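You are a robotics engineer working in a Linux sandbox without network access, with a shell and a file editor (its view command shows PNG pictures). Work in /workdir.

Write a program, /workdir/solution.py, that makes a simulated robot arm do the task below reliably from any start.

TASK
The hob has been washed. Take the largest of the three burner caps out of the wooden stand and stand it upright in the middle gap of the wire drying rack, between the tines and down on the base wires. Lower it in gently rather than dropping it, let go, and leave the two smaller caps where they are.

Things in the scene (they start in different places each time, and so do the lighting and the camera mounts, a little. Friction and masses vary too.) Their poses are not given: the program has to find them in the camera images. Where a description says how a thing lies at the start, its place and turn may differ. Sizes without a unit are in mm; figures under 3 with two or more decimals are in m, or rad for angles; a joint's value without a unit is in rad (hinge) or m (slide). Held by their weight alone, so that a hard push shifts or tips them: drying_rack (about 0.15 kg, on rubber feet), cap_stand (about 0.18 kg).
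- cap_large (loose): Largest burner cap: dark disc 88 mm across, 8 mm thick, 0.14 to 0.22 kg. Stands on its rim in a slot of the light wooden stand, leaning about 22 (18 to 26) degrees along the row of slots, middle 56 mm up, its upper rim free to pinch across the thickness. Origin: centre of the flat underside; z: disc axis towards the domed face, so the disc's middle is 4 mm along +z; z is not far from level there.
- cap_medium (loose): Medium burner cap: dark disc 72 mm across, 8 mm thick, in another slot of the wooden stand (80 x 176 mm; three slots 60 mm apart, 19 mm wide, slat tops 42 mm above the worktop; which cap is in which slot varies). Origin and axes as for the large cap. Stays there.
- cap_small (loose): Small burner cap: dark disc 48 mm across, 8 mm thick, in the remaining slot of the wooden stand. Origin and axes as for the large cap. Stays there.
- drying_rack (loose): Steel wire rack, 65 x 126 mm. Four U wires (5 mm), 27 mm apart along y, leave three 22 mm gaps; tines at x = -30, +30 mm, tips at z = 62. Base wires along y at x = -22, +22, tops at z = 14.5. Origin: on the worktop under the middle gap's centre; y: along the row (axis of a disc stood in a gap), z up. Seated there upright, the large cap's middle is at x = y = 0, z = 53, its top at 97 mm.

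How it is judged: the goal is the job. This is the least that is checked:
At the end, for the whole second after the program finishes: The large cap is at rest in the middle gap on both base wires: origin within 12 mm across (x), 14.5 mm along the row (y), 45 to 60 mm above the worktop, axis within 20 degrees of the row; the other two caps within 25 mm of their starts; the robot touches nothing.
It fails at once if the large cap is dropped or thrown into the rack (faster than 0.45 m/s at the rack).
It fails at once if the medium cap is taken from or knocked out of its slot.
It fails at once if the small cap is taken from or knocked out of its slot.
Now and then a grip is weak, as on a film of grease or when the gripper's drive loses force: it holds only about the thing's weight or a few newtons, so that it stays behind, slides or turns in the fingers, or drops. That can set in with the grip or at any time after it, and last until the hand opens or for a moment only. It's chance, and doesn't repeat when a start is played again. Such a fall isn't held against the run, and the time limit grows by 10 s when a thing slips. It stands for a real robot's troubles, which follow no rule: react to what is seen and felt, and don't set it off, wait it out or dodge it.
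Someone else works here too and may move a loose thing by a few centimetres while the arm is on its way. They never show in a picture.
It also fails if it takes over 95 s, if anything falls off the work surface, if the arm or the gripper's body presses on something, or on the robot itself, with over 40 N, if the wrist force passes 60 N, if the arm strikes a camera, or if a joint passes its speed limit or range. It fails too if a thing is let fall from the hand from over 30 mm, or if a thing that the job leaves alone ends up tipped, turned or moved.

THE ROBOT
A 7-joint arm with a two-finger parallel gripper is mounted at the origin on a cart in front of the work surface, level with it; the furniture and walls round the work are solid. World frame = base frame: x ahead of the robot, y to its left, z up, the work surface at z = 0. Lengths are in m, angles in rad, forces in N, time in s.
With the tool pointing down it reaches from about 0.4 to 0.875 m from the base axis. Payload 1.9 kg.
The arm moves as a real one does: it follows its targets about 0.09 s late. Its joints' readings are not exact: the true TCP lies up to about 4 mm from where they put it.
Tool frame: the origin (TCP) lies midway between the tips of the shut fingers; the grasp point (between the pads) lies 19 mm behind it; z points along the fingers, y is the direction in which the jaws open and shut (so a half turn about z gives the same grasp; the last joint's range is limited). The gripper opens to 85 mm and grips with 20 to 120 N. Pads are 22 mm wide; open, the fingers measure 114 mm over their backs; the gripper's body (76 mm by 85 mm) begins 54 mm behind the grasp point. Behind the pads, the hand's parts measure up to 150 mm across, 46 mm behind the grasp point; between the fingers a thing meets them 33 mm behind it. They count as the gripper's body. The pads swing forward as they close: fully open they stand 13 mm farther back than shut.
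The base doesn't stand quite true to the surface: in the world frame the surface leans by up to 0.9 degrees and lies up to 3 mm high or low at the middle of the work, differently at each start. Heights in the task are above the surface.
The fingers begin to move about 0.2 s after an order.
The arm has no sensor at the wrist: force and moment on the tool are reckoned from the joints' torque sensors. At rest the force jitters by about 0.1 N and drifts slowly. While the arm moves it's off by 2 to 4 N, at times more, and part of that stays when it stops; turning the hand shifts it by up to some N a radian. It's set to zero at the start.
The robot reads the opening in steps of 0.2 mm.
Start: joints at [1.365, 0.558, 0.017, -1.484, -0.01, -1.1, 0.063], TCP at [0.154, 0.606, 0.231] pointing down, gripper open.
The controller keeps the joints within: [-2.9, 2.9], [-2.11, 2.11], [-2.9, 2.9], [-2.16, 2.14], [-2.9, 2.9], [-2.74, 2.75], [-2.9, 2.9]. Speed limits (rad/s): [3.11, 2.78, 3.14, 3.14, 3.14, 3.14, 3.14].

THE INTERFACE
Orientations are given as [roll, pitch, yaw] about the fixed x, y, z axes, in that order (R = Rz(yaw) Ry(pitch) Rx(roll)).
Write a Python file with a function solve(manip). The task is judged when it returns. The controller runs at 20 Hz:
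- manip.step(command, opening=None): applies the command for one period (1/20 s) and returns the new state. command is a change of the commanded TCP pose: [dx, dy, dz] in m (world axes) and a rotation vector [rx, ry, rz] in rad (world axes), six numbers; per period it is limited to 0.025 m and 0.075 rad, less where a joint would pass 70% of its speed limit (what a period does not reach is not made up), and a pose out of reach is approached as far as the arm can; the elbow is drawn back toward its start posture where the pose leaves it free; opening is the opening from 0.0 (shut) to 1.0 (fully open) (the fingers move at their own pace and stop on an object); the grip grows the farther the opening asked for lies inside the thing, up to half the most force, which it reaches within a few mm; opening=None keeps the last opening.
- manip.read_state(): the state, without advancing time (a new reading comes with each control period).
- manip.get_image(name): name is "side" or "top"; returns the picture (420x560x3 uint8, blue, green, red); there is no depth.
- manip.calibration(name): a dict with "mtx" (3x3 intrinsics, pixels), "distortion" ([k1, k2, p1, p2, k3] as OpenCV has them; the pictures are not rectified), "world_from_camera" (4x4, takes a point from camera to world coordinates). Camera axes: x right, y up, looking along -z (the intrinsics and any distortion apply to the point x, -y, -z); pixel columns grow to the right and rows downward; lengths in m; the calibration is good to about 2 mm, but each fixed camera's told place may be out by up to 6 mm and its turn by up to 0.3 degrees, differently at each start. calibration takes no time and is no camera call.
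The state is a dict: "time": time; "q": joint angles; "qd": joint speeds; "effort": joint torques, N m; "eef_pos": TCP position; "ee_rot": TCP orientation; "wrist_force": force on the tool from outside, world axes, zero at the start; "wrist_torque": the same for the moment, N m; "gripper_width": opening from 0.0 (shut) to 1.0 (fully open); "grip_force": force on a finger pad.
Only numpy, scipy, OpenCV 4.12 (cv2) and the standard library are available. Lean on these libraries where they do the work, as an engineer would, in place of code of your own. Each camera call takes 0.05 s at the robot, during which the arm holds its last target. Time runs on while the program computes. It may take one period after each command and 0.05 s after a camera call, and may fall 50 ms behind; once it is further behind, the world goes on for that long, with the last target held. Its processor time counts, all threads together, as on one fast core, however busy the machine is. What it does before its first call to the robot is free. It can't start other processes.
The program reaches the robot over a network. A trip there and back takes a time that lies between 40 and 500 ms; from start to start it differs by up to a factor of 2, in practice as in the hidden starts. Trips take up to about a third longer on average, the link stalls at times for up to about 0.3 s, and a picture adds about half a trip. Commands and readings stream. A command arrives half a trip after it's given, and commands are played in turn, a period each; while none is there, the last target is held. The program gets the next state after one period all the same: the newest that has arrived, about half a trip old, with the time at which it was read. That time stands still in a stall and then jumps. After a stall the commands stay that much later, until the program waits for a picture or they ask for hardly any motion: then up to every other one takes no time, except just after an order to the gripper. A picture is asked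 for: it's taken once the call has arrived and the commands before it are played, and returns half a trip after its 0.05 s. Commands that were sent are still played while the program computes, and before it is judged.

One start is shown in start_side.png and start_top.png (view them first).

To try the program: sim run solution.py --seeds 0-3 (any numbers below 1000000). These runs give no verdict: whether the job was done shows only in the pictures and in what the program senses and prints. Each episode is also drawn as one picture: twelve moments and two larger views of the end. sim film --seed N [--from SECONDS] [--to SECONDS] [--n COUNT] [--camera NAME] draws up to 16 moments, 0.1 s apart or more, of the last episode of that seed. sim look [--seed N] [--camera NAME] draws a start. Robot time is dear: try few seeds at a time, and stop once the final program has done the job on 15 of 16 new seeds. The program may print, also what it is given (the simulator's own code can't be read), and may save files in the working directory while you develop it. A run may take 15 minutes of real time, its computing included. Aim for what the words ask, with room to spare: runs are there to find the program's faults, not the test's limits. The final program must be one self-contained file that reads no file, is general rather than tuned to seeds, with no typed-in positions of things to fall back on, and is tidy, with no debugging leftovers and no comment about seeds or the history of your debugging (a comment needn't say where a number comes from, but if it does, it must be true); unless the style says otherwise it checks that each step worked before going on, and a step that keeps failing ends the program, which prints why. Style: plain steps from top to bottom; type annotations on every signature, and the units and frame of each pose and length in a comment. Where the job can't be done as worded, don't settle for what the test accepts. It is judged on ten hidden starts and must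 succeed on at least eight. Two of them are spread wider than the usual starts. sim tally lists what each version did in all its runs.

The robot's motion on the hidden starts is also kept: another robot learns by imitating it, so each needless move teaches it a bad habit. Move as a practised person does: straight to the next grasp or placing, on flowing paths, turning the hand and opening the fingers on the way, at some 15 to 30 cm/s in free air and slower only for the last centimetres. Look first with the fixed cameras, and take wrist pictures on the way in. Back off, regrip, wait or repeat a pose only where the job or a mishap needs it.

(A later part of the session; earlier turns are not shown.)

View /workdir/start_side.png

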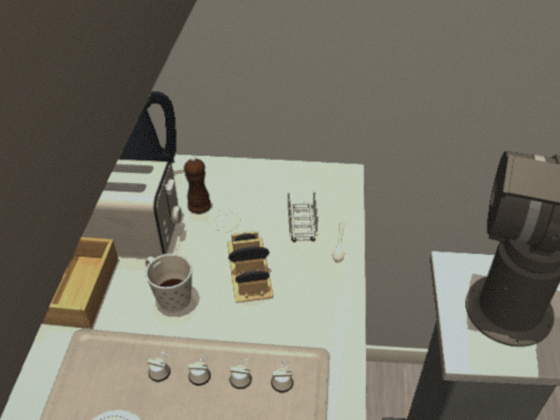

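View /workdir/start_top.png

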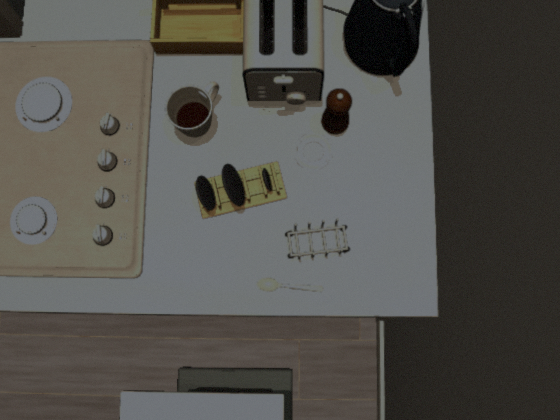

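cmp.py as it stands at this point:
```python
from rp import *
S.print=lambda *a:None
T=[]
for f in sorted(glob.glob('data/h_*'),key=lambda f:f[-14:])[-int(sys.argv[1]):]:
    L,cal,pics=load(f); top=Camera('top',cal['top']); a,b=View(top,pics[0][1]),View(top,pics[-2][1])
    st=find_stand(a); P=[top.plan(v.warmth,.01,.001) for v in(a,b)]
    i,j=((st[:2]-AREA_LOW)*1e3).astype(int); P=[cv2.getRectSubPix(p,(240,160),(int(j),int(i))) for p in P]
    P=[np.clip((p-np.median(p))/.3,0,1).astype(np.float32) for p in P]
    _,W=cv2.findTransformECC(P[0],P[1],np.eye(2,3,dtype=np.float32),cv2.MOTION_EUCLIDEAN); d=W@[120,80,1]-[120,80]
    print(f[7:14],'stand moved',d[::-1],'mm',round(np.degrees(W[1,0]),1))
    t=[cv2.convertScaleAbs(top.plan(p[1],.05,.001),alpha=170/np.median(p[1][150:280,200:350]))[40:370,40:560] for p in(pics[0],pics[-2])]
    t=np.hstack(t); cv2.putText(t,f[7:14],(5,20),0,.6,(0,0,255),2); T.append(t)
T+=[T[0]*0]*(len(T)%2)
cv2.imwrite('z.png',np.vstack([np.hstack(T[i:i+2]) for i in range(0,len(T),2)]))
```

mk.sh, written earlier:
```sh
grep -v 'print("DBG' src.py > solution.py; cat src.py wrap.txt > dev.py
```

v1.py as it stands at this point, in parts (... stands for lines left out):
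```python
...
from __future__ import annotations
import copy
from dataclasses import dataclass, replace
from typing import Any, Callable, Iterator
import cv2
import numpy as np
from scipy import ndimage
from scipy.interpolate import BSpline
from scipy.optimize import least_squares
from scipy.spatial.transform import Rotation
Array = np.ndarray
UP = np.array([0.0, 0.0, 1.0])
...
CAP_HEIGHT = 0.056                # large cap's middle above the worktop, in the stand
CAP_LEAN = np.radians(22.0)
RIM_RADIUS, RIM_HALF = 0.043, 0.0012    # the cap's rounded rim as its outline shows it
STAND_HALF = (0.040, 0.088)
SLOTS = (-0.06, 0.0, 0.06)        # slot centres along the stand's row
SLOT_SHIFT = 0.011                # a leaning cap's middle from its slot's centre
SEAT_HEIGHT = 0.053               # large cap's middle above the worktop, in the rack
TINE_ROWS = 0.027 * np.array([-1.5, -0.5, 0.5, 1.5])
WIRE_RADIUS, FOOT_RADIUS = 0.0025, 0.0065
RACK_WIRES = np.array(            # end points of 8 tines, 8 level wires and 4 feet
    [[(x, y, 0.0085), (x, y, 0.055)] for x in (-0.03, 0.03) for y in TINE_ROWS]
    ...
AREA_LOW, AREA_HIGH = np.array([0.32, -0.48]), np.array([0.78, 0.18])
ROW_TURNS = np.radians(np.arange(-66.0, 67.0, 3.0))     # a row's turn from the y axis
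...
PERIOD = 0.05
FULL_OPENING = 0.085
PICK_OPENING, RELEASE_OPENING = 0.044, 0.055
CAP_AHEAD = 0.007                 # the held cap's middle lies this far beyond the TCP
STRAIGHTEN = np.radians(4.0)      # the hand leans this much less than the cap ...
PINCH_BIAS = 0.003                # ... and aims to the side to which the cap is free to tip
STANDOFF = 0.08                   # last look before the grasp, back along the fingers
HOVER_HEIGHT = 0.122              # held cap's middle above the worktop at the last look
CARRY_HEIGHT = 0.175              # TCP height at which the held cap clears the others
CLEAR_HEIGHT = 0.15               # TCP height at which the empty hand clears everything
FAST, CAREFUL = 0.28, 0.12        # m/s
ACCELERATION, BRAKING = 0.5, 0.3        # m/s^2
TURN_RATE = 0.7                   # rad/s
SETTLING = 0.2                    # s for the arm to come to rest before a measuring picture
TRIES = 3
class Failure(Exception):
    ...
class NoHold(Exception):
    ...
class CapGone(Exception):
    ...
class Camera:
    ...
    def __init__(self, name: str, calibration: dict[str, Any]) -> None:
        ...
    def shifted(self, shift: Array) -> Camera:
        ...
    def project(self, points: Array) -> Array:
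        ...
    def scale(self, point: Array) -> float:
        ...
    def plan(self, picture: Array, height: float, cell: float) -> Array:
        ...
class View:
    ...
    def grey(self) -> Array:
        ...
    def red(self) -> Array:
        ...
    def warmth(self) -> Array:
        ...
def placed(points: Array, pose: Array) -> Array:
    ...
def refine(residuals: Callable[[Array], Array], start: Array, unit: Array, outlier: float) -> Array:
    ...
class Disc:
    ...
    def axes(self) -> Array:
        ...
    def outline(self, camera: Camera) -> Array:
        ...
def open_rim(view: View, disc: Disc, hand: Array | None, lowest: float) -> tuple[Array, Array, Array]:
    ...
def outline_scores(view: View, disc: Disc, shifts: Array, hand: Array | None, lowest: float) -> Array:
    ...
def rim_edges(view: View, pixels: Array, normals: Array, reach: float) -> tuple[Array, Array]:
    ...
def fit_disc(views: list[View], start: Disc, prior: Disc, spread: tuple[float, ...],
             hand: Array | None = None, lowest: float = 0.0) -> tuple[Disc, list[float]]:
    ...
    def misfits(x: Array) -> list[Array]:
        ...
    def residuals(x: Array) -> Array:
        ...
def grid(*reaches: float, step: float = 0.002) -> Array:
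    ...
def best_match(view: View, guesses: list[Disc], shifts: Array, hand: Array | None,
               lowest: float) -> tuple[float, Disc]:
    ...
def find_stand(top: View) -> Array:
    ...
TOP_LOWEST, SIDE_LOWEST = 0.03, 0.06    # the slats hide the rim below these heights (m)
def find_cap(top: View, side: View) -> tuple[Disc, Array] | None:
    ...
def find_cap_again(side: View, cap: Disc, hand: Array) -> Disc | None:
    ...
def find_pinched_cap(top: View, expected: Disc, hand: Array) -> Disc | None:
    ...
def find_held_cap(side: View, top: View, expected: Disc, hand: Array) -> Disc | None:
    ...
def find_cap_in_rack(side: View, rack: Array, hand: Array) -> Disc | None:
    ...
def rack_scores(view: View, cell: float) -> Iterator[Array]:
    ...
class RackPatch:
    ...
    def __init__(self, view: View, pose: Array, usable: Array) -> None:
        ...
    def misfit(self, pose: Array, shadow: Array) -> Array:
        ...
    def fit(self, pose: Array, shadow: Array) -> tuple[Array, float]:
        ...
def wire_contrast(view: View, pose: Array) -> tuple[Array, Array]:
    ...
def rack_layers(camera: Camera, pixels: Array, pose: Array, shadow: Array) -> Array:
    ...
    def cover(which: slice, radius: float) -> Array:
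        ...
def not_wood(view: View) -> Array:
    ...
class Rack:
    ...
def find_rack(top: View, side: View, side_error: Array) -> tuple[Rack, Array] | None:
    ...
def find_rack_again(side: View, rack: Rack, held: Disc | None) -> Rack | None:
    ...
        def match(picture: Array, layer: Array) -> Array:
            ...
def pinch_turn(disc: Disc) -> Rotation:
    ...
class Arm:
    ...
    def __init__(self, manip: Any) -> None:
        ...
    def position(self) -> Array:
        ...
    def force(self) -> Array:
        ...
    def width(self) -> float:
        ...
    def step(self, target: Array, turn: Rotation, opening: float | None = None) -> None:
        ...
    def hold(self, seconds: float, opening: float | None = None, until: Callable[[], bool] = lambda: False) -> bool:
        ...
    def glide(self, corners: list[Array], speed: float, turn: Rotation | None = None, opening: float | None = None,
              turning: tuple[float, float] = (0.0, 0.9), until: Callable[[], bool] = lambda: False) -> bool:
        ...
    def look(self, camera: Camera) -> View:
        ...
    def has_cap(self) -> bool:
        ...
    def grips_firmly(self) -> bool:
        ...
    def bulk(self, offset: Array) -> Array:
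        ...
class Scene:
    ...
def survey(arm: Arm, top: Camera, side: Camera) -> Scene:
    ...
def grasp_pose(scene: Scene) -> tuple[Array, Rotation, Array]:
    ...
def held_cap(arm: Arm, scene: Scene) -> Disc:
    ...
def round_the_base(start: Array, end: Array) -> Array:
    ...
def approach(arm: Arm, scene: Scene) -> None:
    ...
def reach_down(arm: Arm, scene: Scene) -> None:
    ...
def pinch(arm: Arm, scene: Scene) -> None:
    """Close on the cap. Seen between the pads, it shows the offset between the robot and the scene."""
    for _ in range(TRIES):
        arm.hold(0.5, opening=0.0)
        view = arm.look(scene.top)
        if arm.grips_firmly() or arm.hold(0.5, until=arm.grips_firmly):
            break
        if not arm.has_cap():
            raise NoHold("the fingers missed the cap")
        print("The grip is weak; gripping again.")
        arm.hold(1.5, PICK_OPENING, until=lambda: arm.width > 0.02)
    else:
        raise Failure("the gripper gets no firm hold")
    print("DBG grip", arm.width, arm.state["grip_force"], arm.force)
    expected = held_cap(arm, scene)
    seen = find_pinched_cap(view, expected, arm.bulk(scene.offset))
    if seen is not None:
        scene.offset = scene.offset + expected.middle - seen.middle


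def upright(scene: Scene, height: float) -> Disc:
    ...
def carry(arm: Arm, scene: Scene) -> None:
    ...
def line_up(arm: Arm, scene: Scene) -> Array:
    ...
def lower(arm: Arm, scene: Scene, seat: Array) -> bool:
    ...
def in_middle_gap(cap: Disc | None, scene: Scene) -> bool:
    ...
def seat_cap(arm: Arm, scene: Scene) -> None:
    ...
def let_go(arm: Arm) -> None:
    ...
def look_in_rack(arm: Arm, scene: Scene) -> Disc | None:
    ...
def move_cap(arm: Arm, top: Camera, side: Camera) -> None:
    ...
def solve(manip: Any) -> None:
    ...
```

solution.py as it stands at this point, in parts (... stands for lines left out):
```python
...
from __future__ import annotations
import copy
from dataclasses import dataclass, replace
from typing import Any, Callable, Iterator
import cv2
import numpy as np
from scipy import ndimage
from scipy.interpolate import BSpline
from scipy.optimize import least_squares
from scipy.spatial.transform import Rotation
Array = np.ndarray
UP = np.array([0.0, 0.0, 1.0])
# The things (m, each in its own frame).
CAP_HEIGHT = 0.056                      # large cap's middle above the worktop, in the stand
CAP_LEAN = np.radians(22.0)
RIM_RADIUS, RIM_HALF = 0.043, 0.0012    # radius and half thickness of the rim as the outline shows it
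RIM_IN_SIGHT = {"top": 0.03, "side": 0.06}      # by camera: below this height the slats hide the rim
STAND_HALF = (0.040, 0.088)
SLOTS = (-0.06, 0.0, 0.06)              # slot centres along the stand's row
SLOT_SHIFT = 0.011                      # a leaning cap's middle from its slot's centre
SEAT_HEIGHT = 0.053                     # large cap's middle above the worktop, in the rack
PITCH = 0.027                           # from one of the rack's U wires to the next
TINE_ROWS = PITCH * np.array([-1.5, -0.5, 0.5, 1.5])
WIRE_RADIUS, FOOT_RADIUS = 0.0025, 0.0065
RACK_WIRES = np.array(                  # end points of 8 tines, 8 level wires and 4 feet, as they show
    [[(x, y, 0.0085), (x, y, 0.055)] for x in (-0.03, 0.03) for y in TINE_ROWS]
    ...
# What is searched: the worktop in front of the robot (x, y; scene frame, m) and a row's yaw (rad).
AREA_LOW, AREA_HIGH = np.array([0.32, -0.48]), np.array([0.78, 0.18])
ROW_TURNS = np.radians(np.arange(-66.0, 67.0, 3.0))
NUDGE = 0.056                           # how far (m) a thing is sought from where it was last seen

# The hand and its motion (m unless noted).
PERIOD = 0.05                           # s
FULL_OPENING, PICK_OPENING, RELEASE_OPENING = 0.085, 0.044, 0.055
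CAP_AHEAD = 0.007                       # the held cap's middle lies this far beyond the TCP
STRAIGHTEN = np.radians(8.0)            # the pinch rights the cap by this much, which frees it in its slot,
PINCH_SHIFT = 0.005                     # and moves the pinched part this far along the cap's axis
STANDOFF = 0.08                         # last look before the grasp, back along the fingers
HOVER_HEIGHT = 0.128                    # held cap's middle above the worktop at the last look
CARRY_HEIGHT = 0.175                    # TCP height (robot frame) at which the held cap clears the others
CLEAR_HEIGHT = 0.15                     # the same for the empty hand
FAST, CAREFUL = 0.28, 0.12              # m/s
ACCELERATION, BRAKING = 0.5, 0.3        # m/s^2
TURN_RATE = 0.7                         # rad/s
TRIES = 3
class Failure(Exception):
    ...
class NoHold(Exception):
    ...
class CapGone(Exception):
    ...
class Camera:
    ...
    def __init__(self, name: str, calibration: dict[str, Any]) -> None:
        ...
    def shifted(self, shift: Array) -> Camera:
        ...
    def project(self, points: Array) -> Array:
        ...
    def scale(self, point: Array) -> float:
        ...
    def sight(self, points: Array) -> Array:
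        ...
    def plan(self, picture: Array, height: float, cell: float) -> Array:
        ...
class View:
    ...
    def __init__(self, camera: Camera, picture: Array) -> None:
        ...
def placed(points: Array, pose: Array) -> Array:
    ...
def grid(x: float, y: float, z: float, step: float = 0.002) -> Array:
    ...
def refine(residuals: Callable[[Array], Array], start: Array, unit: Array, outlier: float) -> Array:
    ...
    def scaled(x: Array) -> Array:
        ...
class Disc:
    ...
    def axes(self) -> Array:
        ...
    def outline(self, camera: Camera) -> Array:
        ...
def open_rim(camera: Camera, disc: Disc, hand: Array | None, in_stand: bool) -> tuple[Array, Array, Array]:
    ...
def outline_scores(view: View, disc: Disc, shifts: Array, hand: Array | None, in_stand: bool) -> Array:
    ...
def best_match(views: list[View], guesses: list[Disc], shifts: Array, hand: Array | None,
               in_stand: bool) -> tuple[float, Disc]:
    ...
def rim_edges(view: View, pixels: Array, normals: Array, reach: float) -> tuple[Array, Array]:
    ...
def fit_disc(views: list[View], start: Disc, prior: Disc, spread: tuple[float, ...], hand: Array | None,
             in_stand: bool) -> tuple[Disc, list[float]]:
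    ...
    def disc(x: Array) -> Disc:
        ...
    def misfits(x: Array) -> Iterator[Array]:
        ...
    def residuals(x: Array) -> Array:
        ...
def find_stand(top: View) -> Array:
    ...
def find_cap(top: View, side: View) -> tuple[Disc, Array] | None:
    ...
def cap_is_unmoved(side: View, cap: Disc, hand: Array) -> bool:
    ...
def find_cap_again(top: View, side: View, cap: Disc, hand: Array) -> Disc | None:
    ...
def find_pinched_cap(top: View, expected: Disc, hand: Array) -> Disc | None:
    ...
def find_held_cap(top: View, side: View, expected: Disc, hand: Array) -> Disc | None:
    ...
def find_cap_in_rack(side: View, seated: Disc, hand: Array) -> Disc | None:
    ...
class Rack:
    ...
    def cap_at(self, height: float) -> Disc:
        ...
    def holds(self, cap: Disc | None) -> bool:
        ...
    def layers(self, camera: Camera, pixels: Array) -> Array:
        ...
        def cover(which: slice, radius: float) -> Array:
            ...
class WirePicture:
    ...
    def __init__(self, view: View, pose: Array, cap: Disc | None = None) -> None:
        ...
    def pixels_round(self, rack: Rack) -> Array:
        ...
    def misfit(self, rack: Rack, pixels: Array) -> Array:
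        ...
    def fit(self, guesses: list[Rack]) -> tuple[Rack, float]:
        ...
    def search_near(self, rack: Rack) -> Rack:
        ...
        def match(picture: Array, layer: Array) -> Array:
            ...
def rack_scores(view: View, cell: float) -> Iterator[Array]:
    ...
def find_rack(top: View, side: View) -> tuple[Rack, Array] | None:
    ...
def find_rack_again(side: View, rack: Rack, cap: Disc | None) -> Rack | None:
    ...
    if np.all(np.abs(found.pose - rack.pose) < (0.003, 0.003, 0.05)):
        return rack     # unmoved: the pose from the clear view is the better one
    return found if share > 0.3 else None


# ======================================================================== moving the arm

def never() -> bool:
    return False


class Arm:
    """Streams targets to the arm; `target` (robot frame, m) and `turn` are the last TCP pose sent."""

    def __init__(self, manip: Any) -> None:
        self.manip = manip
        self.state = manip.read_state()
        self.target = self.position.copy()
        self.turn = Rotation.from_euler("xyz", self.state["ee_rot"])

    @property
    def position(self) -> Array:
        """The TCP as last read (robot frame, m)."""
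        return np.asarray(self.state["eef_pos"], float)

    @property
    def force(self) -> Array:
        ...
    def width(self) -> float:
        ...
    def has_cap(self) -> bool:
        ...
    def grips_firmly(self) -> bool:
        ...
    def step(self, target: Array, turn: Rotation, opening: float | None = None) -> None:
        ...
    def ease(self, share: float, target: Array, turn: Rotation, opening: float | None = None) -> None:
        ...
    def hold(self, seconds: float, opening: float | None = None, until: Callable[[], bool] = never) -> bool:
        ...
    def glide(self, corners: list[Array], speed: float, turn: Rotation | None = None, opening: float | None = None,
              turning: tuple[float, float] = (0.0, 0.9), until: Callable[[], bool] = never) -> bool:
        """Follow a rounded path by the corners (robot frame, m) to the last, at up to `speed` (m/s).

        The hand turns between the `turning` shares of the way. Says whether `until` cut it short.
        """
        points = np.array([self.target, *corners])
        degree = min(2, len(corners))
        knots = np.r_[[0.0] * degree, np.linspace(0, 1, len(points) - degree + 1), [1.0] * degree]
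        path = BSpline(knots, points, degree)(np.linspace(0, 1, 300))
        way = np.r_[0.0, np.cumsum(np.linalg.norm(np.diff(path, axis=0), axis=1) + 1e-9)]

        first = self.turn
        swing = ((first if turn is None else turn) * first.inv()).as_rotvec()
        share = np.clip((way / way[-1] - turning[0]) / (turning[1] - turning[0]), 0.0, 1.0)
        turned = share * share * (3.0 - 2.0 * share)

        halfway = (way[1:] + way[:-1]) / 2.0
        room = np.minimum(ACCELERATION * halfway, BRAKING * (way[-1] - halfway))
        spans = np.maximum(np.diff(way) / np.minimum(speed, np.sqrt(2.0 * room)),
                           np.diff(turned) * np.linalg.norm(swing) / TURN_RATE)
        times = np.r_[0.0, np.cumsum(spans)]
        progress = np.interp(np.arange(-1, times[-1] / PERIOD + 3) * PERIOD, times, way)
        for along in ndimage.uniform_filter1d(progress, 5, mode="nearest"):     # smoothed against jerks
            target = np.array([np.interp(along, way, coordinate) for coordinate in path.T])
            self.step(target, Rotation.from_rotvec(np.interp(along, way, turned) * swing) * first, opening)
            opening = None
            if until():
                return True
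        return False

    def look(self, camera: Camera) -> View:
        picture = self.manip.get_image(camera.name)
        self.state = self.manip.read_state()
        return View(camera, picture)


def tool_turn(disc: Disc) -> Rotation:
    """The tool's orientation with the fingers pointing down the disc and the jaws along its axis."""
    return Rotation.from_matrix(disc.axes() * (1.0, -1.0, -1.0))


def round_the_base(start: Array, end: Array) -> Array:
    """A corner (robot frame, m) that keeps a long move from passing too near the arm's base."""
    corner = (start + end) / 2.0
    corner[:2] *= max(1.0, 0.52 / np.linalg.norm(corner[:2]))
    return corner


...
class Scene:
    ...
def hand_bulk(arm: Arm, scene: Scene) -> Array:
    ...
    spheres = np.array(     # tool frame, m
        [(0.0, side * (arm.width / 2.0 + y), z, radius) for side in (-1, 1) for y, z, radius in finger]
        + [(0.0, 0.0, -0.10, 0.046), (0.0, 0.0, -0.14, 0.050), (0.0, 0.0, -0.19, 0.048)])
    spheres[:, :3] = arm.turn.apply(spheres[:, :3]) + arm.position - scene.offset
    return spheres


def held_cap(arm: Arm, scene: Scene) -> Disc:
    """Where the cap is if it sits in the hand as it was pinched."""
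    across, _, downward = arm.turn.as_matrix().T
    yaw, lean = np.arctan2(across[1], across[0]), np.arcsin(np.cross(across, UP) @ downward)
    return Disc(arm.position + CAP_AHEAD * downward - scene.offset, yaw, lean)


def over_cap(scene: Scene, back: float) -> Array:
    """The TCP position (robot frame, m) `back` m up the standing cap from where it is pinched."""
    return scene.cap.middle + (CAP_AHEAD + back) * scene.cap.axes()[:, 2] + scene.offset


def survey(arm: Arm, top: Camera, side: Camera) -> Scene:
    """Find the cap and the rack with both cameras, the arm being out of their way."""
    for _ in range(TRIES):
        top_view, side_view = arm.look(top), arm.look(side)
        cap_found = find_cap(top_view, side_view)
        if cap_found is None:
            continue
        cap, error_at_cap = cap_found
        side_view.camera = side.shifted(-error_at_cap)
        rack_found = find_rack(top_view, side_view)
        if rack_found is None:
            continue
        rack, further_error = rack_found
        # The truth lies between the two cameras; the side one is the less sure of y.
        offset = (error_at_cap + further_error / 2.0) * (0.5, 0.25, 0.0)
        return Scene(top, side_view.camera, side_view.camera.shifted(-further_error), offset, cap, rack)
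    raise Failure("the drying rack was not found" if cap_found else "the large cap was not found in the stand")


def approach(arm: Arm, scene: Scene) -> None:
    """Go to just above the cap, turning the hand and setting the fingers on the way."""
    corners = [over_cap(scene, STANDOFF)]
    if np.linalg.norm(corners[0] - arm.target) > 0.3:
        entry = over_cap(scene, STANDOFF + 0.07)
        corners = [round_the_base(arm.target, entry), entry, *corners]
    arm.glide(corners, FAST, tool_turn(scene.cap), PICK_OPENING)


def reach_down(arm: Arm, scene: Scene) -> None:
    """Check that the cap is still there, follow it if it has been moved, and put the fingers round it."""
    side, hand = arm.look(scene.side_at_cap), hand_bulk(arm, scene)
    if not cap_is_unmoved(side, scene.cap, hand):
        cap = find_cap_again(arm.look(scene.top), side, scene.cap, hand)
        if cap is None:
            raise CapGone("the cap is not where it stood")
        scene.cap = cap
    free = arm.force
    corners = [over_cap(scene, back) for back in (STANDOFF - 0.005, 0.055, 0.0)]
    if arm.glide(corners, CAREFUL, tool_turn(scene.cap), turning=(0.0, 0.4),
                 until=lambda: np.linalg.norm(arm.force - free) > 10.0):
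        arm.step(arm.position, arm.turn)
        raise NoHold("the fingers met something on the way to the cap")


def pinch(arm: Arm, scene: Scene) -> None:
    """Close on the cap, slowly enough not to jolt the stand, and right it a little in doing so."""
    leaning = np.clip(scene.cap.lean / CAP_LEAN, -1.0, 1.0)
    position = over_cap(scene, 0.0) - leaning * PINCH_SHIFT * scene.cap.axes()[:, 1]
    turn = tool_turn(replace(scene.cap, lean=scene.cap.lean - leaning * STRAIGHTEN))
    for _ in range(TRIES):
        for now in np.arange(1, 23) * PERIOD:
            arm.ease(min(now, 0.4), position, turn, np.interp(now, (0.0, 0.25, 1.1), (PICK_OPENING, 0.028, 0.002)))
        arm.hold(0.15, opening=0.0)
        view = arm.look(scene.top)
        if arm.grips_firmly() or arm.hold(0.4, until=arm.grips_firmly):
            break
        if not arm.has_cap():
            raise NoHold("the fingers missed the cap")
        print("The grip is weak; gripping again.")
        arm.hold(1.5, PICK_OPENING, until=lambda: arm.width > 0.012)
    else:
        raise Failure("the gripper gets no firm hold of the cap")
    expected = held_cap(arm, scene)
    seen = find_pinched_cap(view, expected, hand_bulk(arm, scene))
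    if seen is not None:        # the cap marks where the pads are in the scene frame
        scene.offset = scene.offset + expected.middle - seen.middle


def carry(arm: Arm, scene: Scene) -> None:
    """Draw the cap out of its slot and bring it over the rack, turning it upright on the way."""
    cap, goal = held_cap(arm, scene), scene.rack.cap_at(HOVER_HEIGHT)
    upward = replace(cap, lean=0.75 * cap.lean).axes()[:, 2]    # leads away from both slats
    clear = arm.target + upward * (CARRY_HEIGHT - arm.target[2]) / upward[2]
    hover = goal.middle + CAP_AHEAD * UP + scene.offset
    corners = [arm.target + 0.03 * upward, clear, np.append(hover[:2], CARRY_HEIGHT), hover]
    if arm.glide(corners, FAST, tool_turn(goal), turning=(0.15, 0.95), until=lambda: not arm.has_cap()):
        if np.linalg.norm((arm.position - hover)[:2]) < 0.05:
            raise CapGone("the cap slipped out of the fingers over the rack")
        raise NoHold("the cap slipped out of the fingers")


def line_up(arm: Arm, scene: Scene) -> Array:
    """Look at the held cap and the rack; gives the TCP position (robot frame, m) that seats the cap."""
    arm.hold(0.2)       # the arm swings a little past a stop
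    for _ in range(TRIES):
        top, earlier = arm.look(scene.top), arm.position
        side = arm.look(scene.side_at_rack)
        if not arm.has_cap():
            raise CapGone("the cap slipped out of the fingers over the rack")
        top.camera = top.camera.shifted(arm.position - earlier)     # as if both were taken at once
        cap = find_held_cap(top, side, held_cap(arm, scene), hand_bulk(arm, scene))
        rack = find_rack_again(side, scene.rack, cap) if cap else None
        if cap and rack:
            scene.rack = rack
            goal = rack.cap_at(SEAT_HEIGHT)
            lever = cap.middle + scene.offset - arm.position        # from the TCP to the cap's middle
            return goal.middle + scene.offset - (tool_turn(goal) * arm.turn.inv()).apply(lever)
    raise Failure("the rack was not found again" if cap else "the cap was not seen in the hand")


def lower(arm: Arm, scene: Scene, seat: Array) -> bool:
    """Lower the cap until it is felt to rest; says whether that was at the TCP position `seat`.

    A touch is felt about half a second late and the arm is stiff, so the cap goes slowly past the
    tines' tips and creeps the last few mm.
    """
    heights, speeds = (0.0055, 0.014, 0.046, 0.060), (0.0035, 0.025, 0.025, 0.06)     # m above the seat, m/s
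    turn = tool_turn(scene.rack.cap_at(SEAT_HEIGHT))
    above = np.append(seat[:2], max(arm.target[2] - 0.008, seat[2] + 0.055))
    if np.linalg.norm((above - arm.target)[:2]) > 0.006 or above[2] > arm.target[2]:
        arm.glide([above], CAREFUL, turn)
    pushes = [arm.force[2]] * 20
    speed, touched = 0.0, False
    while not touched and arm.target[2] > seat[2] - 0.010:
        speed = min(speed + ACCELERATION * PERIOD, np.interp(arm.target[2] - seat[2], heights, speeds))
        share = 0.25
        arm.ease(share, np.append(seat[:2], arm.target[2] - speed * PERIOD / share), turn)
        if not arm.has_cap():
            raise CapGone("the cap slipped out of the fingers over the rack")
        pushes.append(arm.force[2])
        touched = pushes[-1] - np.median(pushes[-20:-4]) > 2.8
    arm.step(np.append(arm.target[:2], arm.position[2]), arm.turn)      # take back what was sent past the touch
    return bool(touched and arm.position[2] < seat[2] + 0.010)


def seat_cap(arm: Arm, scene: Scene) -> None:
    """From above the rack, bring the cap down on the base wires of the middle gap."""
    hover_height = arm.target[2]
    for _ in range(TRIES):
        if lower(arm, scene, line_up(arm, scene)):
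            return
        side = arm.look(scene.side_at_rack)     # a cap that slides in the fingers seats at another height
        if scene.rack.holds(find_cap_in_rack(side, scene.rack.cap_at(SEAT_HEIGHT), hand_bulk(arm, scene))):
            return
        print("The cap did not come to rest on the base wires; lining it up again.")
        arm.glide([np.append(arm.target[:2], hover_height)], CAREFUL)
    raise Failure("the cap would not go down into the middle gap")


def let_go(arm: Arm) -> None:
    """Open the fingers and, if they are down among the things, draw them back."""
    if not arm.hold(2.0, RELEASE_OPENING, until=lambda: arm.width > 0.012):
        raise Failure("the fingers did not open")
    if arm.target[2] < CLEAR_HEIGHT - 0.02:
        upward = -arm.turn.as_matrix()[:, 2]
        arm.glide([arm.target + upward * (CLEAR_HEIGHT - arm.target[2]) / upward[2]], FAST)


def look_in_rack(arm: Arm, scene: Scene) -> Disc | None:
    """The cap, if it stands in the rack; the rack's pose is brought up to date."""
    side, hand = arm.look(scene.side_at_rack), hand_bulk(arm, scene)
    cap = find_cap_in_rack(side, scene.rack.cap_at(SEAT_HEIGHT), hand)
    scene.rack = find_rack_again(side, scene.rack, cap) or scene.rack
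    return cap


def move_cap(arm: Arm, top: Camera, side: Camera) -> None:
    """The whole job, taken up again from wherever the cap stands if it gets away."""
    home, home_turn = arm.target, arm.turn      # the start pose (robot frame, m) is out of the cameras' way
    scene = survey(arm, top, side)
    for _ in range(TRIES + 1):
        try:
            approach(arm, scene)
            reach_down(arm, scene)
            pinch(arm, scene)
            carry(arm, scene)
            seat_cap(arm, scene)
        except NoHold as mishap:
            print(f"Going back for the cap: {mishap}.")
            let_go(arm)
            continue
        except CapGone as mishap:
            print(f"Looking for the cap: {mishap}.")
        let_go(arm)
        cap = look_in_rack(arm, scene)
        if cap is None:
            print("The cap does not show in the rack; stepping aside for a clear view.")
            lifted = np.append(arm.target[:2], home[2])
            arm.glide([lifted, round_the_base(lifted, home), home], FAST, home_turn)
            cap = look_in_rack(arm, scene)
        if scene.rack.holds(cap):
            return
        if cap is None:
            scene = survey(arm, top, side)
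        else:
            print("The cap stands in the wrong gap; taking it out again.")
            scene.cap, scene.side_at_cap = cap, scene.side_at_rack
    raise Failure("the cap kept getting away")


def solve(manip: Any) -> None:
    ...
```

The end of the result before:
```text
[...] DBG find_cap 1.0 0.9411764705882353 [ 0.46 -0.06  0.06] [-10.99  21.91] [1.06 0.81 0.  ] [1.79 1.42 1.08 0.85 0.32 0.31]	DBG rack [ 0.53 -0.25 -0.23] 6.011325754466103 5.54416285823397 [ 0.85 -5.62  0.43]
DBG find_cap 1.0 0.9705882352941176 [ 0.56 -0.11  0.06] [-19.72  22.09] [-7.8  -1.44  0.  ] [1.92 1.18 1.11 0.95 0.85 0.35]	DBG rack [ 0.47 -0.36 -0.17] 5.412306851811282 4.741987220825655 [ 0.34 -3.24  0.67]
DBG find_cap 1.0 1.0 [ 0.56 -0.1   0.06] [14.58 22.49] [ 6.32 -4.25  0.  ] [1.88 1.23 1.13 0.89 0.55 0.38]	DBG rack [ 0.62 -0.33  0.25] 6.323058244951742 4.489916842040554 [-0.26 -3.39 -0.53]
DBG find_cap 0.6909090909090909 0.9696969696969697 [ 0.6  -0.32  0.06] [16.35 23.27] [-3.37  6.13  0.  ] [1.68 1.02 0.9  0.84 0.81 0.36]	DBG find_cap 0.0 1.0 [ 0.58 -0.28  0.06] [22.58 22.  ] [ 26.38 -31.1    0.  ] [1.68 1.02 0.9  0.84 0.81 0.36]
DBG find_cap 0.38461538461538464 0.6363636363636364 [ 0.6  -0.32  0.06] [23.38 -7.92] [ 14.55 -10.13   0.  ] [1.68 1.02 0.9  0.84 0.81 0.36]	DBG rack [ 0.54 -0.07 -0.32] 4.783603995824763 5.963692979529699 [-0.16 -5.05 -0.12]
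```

```bash
cd /workdir; python3 - <<'E'
s=open('src.py').read()
def sub(a,b):
    global s
    assert s.count(a)==1,a
    s=s.replace(a,b)
def between(a,b,new):
    global s
    i=s.index(a); j=s.index(b,i) if b else len(s); s=s[:i]+new+s[j:]
between("FULL_OPENING, PICK","HOVER_HEIGHT",'''FULL_OPENING, PICK_OPENING, RELEASE_OPENING = 0.085, 0.048, 0.055
LOOSE_OPENING = 0.020                   # frees the cap without the fingers' backs nearing its neighbours
CAP_AHEAD = 0.006                       # the held cap's middle lies this far below the TCP
STANDOFF = 0.075                        # height of the last look above the grasp
''')
sub("SLOT_SHIFT = 0.011 ","SLOT_SHIFT = 0.010 ")
between("def tool_turn(","def round_the_base",'''def pointing_down(yaw: float) -> Rotation:
    """The tool's orientation with the fingers down and the jaws along a row turned `yaw` (rad) from y."""
    return Rotation.from_euler("xz", [np.pi, yaw])


''')
sub('''        self.state = self.manip.read_state()
        return View(camera, picture)
''','''        self.state = self.manip.read_state()
        if np.max(np.abs(self.state["qd"])) < 0.005 and np.linalg.norm(self.position - self.target) > 0.005:
            self.target = self.position.copy()      # at rest short of the target: the controller has dropped the rest
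        return View(camera, picture)
''')
between("    def ease(","    def hold(","")
between("def held_cap(","def survey(",'''def held_cap(arm: Arm, scene: Scene) -> Disc:
    """Where the cap is if it sits in the hand as it was pinched."""
    return Disc(arm.position - CAP_AHEAD * UP - scene.offset, arm.turn.as_euler("xyz")[2], 0.0)


def round_cap(scene: Scene, along: float, above: float) -> Array:
    """A TCP position (robot frame, m) `along` the row from the cap's middle and `above` the pinch (m)."""
    cap = scene.cap
    rise = CAP_RADIUS * (1.0 - np.cos(cap.lean))    # of the cap's middle as it is stood upright
    return cap.middle + replace(cap, lean=0.0).axes() @ (0.0, along, rise + CAP_AHEAD + above) + scene.offset


def over_cap(scene: Scene, above: float) -> Array:
    """The TCP position (robot frame, m), `above` the pinch (m), whose open jaws straddle the leaning top."""
    return round_cap(scene, 0.6 * CAP_RADIUS * np.sin(scene.cap.lean), above)


''')
sub("arm.glide(corners, FAST, tool_turn(scene.cap), PICK_OPENING)","arm.glide(corners, FAST, pointing_down(scene.cap.yaw), PICK_OPENING)")
sub('''for back in (STANDOFF - 0.005, 0.055, 0.0)]''','''for above in (STANDOFF - 0.005, 0.055, 0.0)]''')
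sub("over_cap(scene, back) for","over_cap(scene, above) for")
sub("CAREFUL, tool_turn(scene.cap), turning","CAREFUL, pointing_down(scene.cap.yaw), turning")
between("def pinch(","    print(\"DBG grip",'''def pinch(arm: Arm, scene: Scene) -> None:
    """Close on the cap while nudging it upright, in which it has some mm of play in its slot.

    The last mm are closed slowly: a jolt to the stand would tip the small cap to its other side.
    """
    start = arm.target
    in_slot = round_cap(scene, -SLOT_SHIFT * np.clip(scene.cap.lean / CAP_LEAN, -1.0, 1.0), 0.0)
    times, openings = (0.0, 0.8, 1.1, 2.0), (PICK_OPENING, LOOSE_OPENING, 0.014, 0.006)     # s, m
    for begin in [times[0]] + [times[1]] * (TRIES - 1):
        for now in np.arange(begin, times[-1], PERIOD) + PERIOD:
            arm.step(start + eased(now / times[1]) * (in_slot - start), arm.turn, np.interp(now, times, openings))
        arm.hold(0.1, opening=0.0)
        view = arm.look(scene.top)
        if arm.grips_firmly() or arm.hold(0.4, until=arm.grips_firmly):
            break
        if not arm.has_cap():
            raise NoHold("the fingers missed the cap")
        print("The grip is weak; gripping again.")
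        arm.hold(1.5, LOOSE_OPENING, until=lambda: not arm.has_cap())
    else:
        raise Failure("the gripper gets no firm hold of the cap")
''')
between("def carry(","        if np.linalg.norm((arm.position - hover)",'''def carry(arm: Arm, scene: Scene) -> None:
    """Draw the cap out of its slot and bring it over the rack, turning it to the rack's row on the way."""
    goal = scene.rack.cap_at(HOVER_HEIGHT)
    hover = goal.middle + CAP_AHEAD * UP + scene.offset
    corners = [arm.target + 0.03 * UP, at_height(arm.target, CARRY_HEIGHT), at_height(hover, CARRY_HEIGHT), hover]
    if arm.glide(corners, FAST, pointing_down(goal.yaw), turning=(0.15, 0.95), until=lambda: not arm.has_cap()):
''')
sub("(tool_turn(goal) * arm","(pointing_down(goal.yaw) * arm")
between("    turn = tool_turn(scene.rack","        if not arm.has_cap():\n            raise CapGone(\"the cap slipped out of the fingers over the rack\")\n        pushes",'''    turn = pointing_down(scene.rack.pose[2])
    above = at_height(seat, max(arm.target[2] - 0.008, seat[2] + 0.055))
    if np.linalg.norm((above - arm.target)[:2]) > 0.006 or above[2] > arm.target[2] or not turn.approx_equal(arm.turn):
        arm.glide([above], CAREFUL, turn)
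    pushes = [arm.force[2]] * 20
    speed, touched = 0.0, False
    while not touched and arm.target[2] > seat[2] - 0.010:
        speed = min(speed + ACCELERATION * PERIOD, np.interp(arm.target[2] - seat[2], heights, speeds))
        arm.step(at_height(arm.target + 0.25 * (seat - arm.target), arm.target[2] - speed * PERIOD), turn)
''')
sub("arm.step(np.append(arm.target[:2], arm.position[2]), arm.turn)     ","arm.step(at_height(arm.target, arm.position[2]), turn)     ")
sub("np.append(arm.target[:2], hover_height)","at_height(arm.target, hover_height)")
sub("np.append(arm.target[:2], home[2])","at_height(arm.target, home[2])")
between("def let_go(","def look_in_rack",'''def let_go(arm: Arm, opening: float) -> None:
    """Open the fingers to at least `opening` (m) and, if they are down among the things, lift them clear."""
    if not arm.hold(2.0, max(opening, arm.width), until=lambda: arm.width > 0.012):
        raise Failure("the fingers did not open")
    if arm.target[2] < CLEAR_HEIGHT - 0.02:
        arm.glide([at_height(arm.target, CLEAR_HEIGHT)], FAST)


''')
sub("            let_go(arm)\n","            let_go(arm, LOOSE_OPENING)\n")
sub("        let_go(arm)\n","        let_go(arm, RELEASE_OPENING)\n")
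sub('''def never() -> bool:
    return False
''','''def never() -> bool:
    return False


def eased(share: Array | float) -> Array | float:
    """A share from 0 to 1, bent so as to start and end gently."""
    share = np.clip(share, 0.0, 1.0)
    return share * share * (3.0 - 2.0 * share)


def at_height(position: Array, height: float) -> Array:
    """The position (m) moved straight up or down to a height (m) in the same frame."""
    return np.array([position[0], position[1], height])
''')
sub('''        share = np.clip((way / way[-1] - turning[0]) / (turning[1] - turning[0]), 0.0, 1.0)
        turned = share * share * (3.0 - 2.0 * share)
''','''        turned = eased((way / way[-1] - turning[0]) / (turning[1] - turning[0]))
''')
open('src.py','w').write(s)
E
grep -n "tool_turn\|STRAIGHTEN\|PINCH_SHIFT\|ease(" src.py; sh mk.sh; cat dev.py wrap2.txt > dev2.py; sim run dev2.py --seeds 3,8,16,17,19,20 | grep -v -e drawn; python3 cmp.py 6
```

View /workdir/z.png

```text
seed 3: ran (29.52 s, 1.35 s of it while the program computed)
  peaks (forces smoothed over 0.04 s; joint_speed as a share of its limit): {'wrist_N': 21.65, 'joint_speed': 0.27}; upsets: ['drying_rack was moved 25 mm at 5.7 s']
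  printed:
    DBG find_cap 1.0 1.0 [ 0.558 -0.145  0.056] [-25.216  21.687] [1.285 1.223 0.002] [1.73 1.03 1.01 1.   0.73 0.57]
    DBG rack [ 0.563 -0.288  0.055] 6.574408958595227 4.943124957830395 [-1.632 -1.58  -0.365]
    DBG unmoved 1.0 [-0.183 -0.144 -0.   ]
    DBG grip 0.0074847775175644025 58.61910045146942 [-0.328  0.145 -0.31 ]
    DBG pinched 0.8333333333333334 [-1.751 -6.018 -0.003]
    DBG held side 0.9827586206896551 [-0.463 -0.106 -0.129]
    DBG held both 0.9583333333333334 0.9827586206896551 [-0.049 -2.383 -1.871]
    DBG rack again 3.5475689112611994 0.2652822816711616 [-12.381  22.487  -0.439]
    DBG touch True [-0.007  0.251  0.339] [ 0.     0.    -2.869] [-1.3 -1.3 -1.4 -1.5 -1.2 -0.7  0.7  1.9]
    DBG seated 0.9183673469387755 [-0.619 -0.093 -0.002] [-0.524 -0.102]
    DBG rack again 1.2508906976757952 2.10991698592744 [  5.152 -46.322   9.791]
    The large cap stands in the rack's middle gap.
    KEY 0.23064
    peak [-3.47   0.945 21.532] 20.625 min grip 58.317943811416626
seed 8: ran (28.41 s, 1.14 s of it while the program computed)
  peaks (forces smoothed over 0.04 s; joint_speed as a share of its limit): {'wrist_N': 22.1, 'joint_speed': 0.27}; upsets: ['drying_rack was moved 16 mm at 12.5 s']
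  printed:
    DBG find_cap 0.9814814814814815 1.0 [ 0.48  -0.267  0.056] [-15.748  21.73 ] [-1.52  -9.331  0.002] [1.78 1.21 1.04 0.85 0.19 0.11]
    DBG rack [ 0.517 -0.014  0.198] 5.76834386058032 4.6182403165377055 [0.337 0.093 0.013]
    DBG unmoved 1.0 [-0.272 -0.573  0.002]
    DBG grip 0.0074847775175644025 58.700459003448486 [-1.622  8.16  -2.358]
    DBG pinched 1.0 [-1.668 -7.173 -0.001]
    DBG held side 1.0 [ 0.678  0.163 -2.015]
    DBG held both 1.0 1.0 [ 0.8   -0.437 -2.606]
    DBG rack again 1.9956444035475072 0.1293122651715187 [ 9.378 13.436 -0.272]
    DBG touch True [-0.278  0.247 -0.119] [ 0.     0.    -2.738] [-1.3 -1.2 -1.3 -1.4 -1.3 -1.2 -0.8  1.5]
    DBG seated 0.9591836734693877 [-0.024  0.895  0.003] [-0.65  -1.015]
    DBG rack again 1.9875994243072321 1.9136459232930019 [-0.055 -0.29   0.165]
    The large cap stands in the rack's middle gap.
    KEY 0.23218
    peak [-4.881  7.099 21.894] 20.25 min grip 58.64594578742981
seed 16: ran (28.48 s, 1.26 s of it while the program computed)
  peaks (forces smoothed over 0.04 s; joint_speed as a share of its limit): {'wrist_N': 18.86, 'joint_speed': 0.29}; upsets: ['drying_rack was moved 20 mm at 11.5 s']
  printed:
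    DBG find_cap 1.0 1.0 [0.446 0.044 0.056] [11.828 22.599] [7.231 1.83  0.001] [1.88 1.2  0.93 0.83 0.59 0.11]
    DBG rack [ 0.427 -0.362 -0.11 ] 6.320162783370638 5.278105096479586 [-0.685 -6.721  0.048]
    DBG unmoved 1.0 [-0.036 -0.936  0.002]
    DBG grip 0.007671896955503512 58.46661865711212 [-4.003  2.715  1.032]
    DBG pinched 1.0 [ 2.344 -7.308  0.001]
    DBG held side 1.0 [-2.67   0.142 -2.102]
    DBG held both 1.0 1.0 [-2.544 -1.862 -3.462]
    DBG rack again 4.9995971871847695 0.7505709585550104 [20.071 -4.324  0.418]
    DBG touch True [0.062 0.269 1.797] [ 0.     0.    -0.869] [-0.  -0.2 -0.2 -0.4 -0.6 -0.2  1.5  2.8]
    DBG seated 0.8979591836734694 [-0.286 -2.373 -0.006] [ 1.235 -0.685]
    DBG rack again 2.317375487244045 2.3544346845971327 [-0.083 -1.063  0.133]
    The large cap stands in the rack's middle gap.
    KEY 0.22678
    peak [-8.095  6.339 19.585] 19.7083 min grip 58.299583196640015
seed 17: ran (29.18 s, 1.06 s of it while the program computed)
  peaks (forces smoothed over 0.04 s; joint_speed as a share of its limit): {'wrist_N': 24.8, 'joint_speed': 0.34}
  printed:
    DBG find_cap 0.9272727272727272 1.0 [ 0.484 -0.307  0.056] [22.758 22.536] [  5.014 -11.617  -0.   ] [1.75 1.2  1.15 0.93 0.44 0.16]
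    DBG rack [ 0.606 -0.071 -0.096] 6.755208313860464 5.574964777717016 [-0.816 -1.311  0.12 ]
    DBG unmoved 1.0 [ 0.167 -0.187 -0.   ]
    DBG grip 0.0074847775175644025 58.71438682079315 [ 2.813 -0.628  5.656]
    DBG pinched 1.0 [ 0.778 -2.163  0.001]
    DBG held side 0.9821428571428571 [ 0.914  0.338 -4.686]
    DBG held both 0.8461538461538461 0.9821428571428571 [ 0.574  1.958 -3.03 ]
    DBG rack again 4.0401758762404025 4.03780818287826 [ 0.003 -0.121 -0.019]
    DBG touch True [0.105 0.254 4.17 ] [0.    0.    0.849] [0.5 0.3 0.4 0.3 0.4 1.6 3.1 5.8]
    DBG seated 0.9183673469387755 [-0.427 -6.195 -0.005] [0.643 4.39 ]
    DBG rack again 3.3606200214170636 3.3359078022062016 [-0.208 -0.149 -0.54 ]
    The large cap stands in the rack's middle gap.
    KEY 0.24234
    peak [-6.812  2.009 24.587] 20.3333 min grip 58.32703471183777
seed 19: ran (28.5 s, 0.97 s of it while the program computed)
  peaks (forces smoothed over 0.04 s; joint_speed as a share of its limit): {'wrist_N': 22.69, 'joint_speed': 0.27}
  printed:
    DBG find_cap 1.0 0.9696969696969697 [0.566 0.022 0.056] [ 0.573 21.298] [ 3.648 -3.99   0.   ] [1.86 1.2  1.   0.77 0.39 0.28]
    DBG rack [ 0.6   -0.31  -0.313] 6.638930034396593 4.605201285458598 [ 0.685 -1.703  0.162]
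    DBG unmoved 0.9393939393939394 [ 0.146 -0.672  0.002]
    DBG grip 0.007671896955503512 58.45640301704407 [-0.513  1.31  -0.687]
    DBG pinched 1.0 [-0.707  3.238 -0.001]
    DBG held side 0.9811320754716981 [ 0.732  0.131 -1.996]
    DBG held both 0.6071428571428571 0.9811320754716981 [0.214 3.132 0.262]
    DBG rack again 3.9525562294524708 3.9368272709188576 [-0.031  0.162  0.16 ]
    DBG touch True [0.003 0.257 0.423] [ 0.     0.    -2.986] [-2.6 -2.5 -2.6 -2.3 -1.9 -1.2 -0.1  2.1]
    DBG seated 0.9387755102040817 [-0.529 -2.008 -0.002] [-1.456  3.776]
    DBG rack again 2.742415096221771 2.6366589152885984 [ 0.309 -0.924 -0.057]
    The large cap stands in the rack's middle gap.
    KEY 0.21946
    peak [-5.562  4.388 21.592] 19.7333 min grip 58.28538179397583
seed 20: ran (27.7 s, 1.07 s of it while the program computed)
  peaks (forces smoothed over 0.04 s; joint_speed as a share of its limit): {'wrist_N': 15.35, 'joint_speed': 0.28}; upsets: ['drying_rack was moved 26 mm at 5.4 s']
  printed:
    DBG find_cap 0.9629629629629629 1.0 [ 0.493 -0.116  0.056] [19.033 23.715] [8.191 0.845 0.001] [1.83 1.21 1.07 0.7  0.61 0.51]
    DBG rack [ 0.524 -0.34   0.013] 4.078414652625959 4.398411422656183 [-0.211 -3.774 -0.29 ]
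    DBG unmoved 1.0 [ 0.064 -0.097  0.   ]
    DBG grip 0.007671896955503512 58.71532380580902 [ 4.374 -0.08  -0.52 ]
    DBG pinched 1.0 [  2.458 -10.2     0.002]
    DBG held side 1.0 [-1.063  0.254 -3.546]
    DBG held both 1.0 1.0 [-0.862 -0.241 -3.896]
    DBG rack again 4.360703874138289 0.12931238465940442 [-21.314  16.025  -0.186]
    DBG touch True [0.006 0.24  1.069] [ 0.     0.    -1.594] [-0.3 -0.2 -0.3 -0.2 -0.5  0.9  2.1  3.5]
    DBG seated 0.8775510204081632 [-0.758 -2.143 -0.006] [-0.382  3.381]
    DBG rack again 2.2144070839091863 2.1783036364973554 [-0.341  0.092 -0.83 ]
    The large cap stands in the rack's middle gap.
    KEY 0.24393
    peak [-0.044  1.028 15.707] 19.125 min grip 23.174845576286316
6 run
0.23064 stand moved [-0.48 -1.81] mm -0.8
0.24234 stand moved [0.05 0.02] mm 0.0
0.23218 stand moved [ 0.   -2.72] mm 0.2
0.22678 stand moved [ 0.82 -1.96] mm 0.2
0.24393 stand moved [ 2.59 -4.51] mm 0.0
0.21946 stand moved [0.4 0.1] mm 0.2
```

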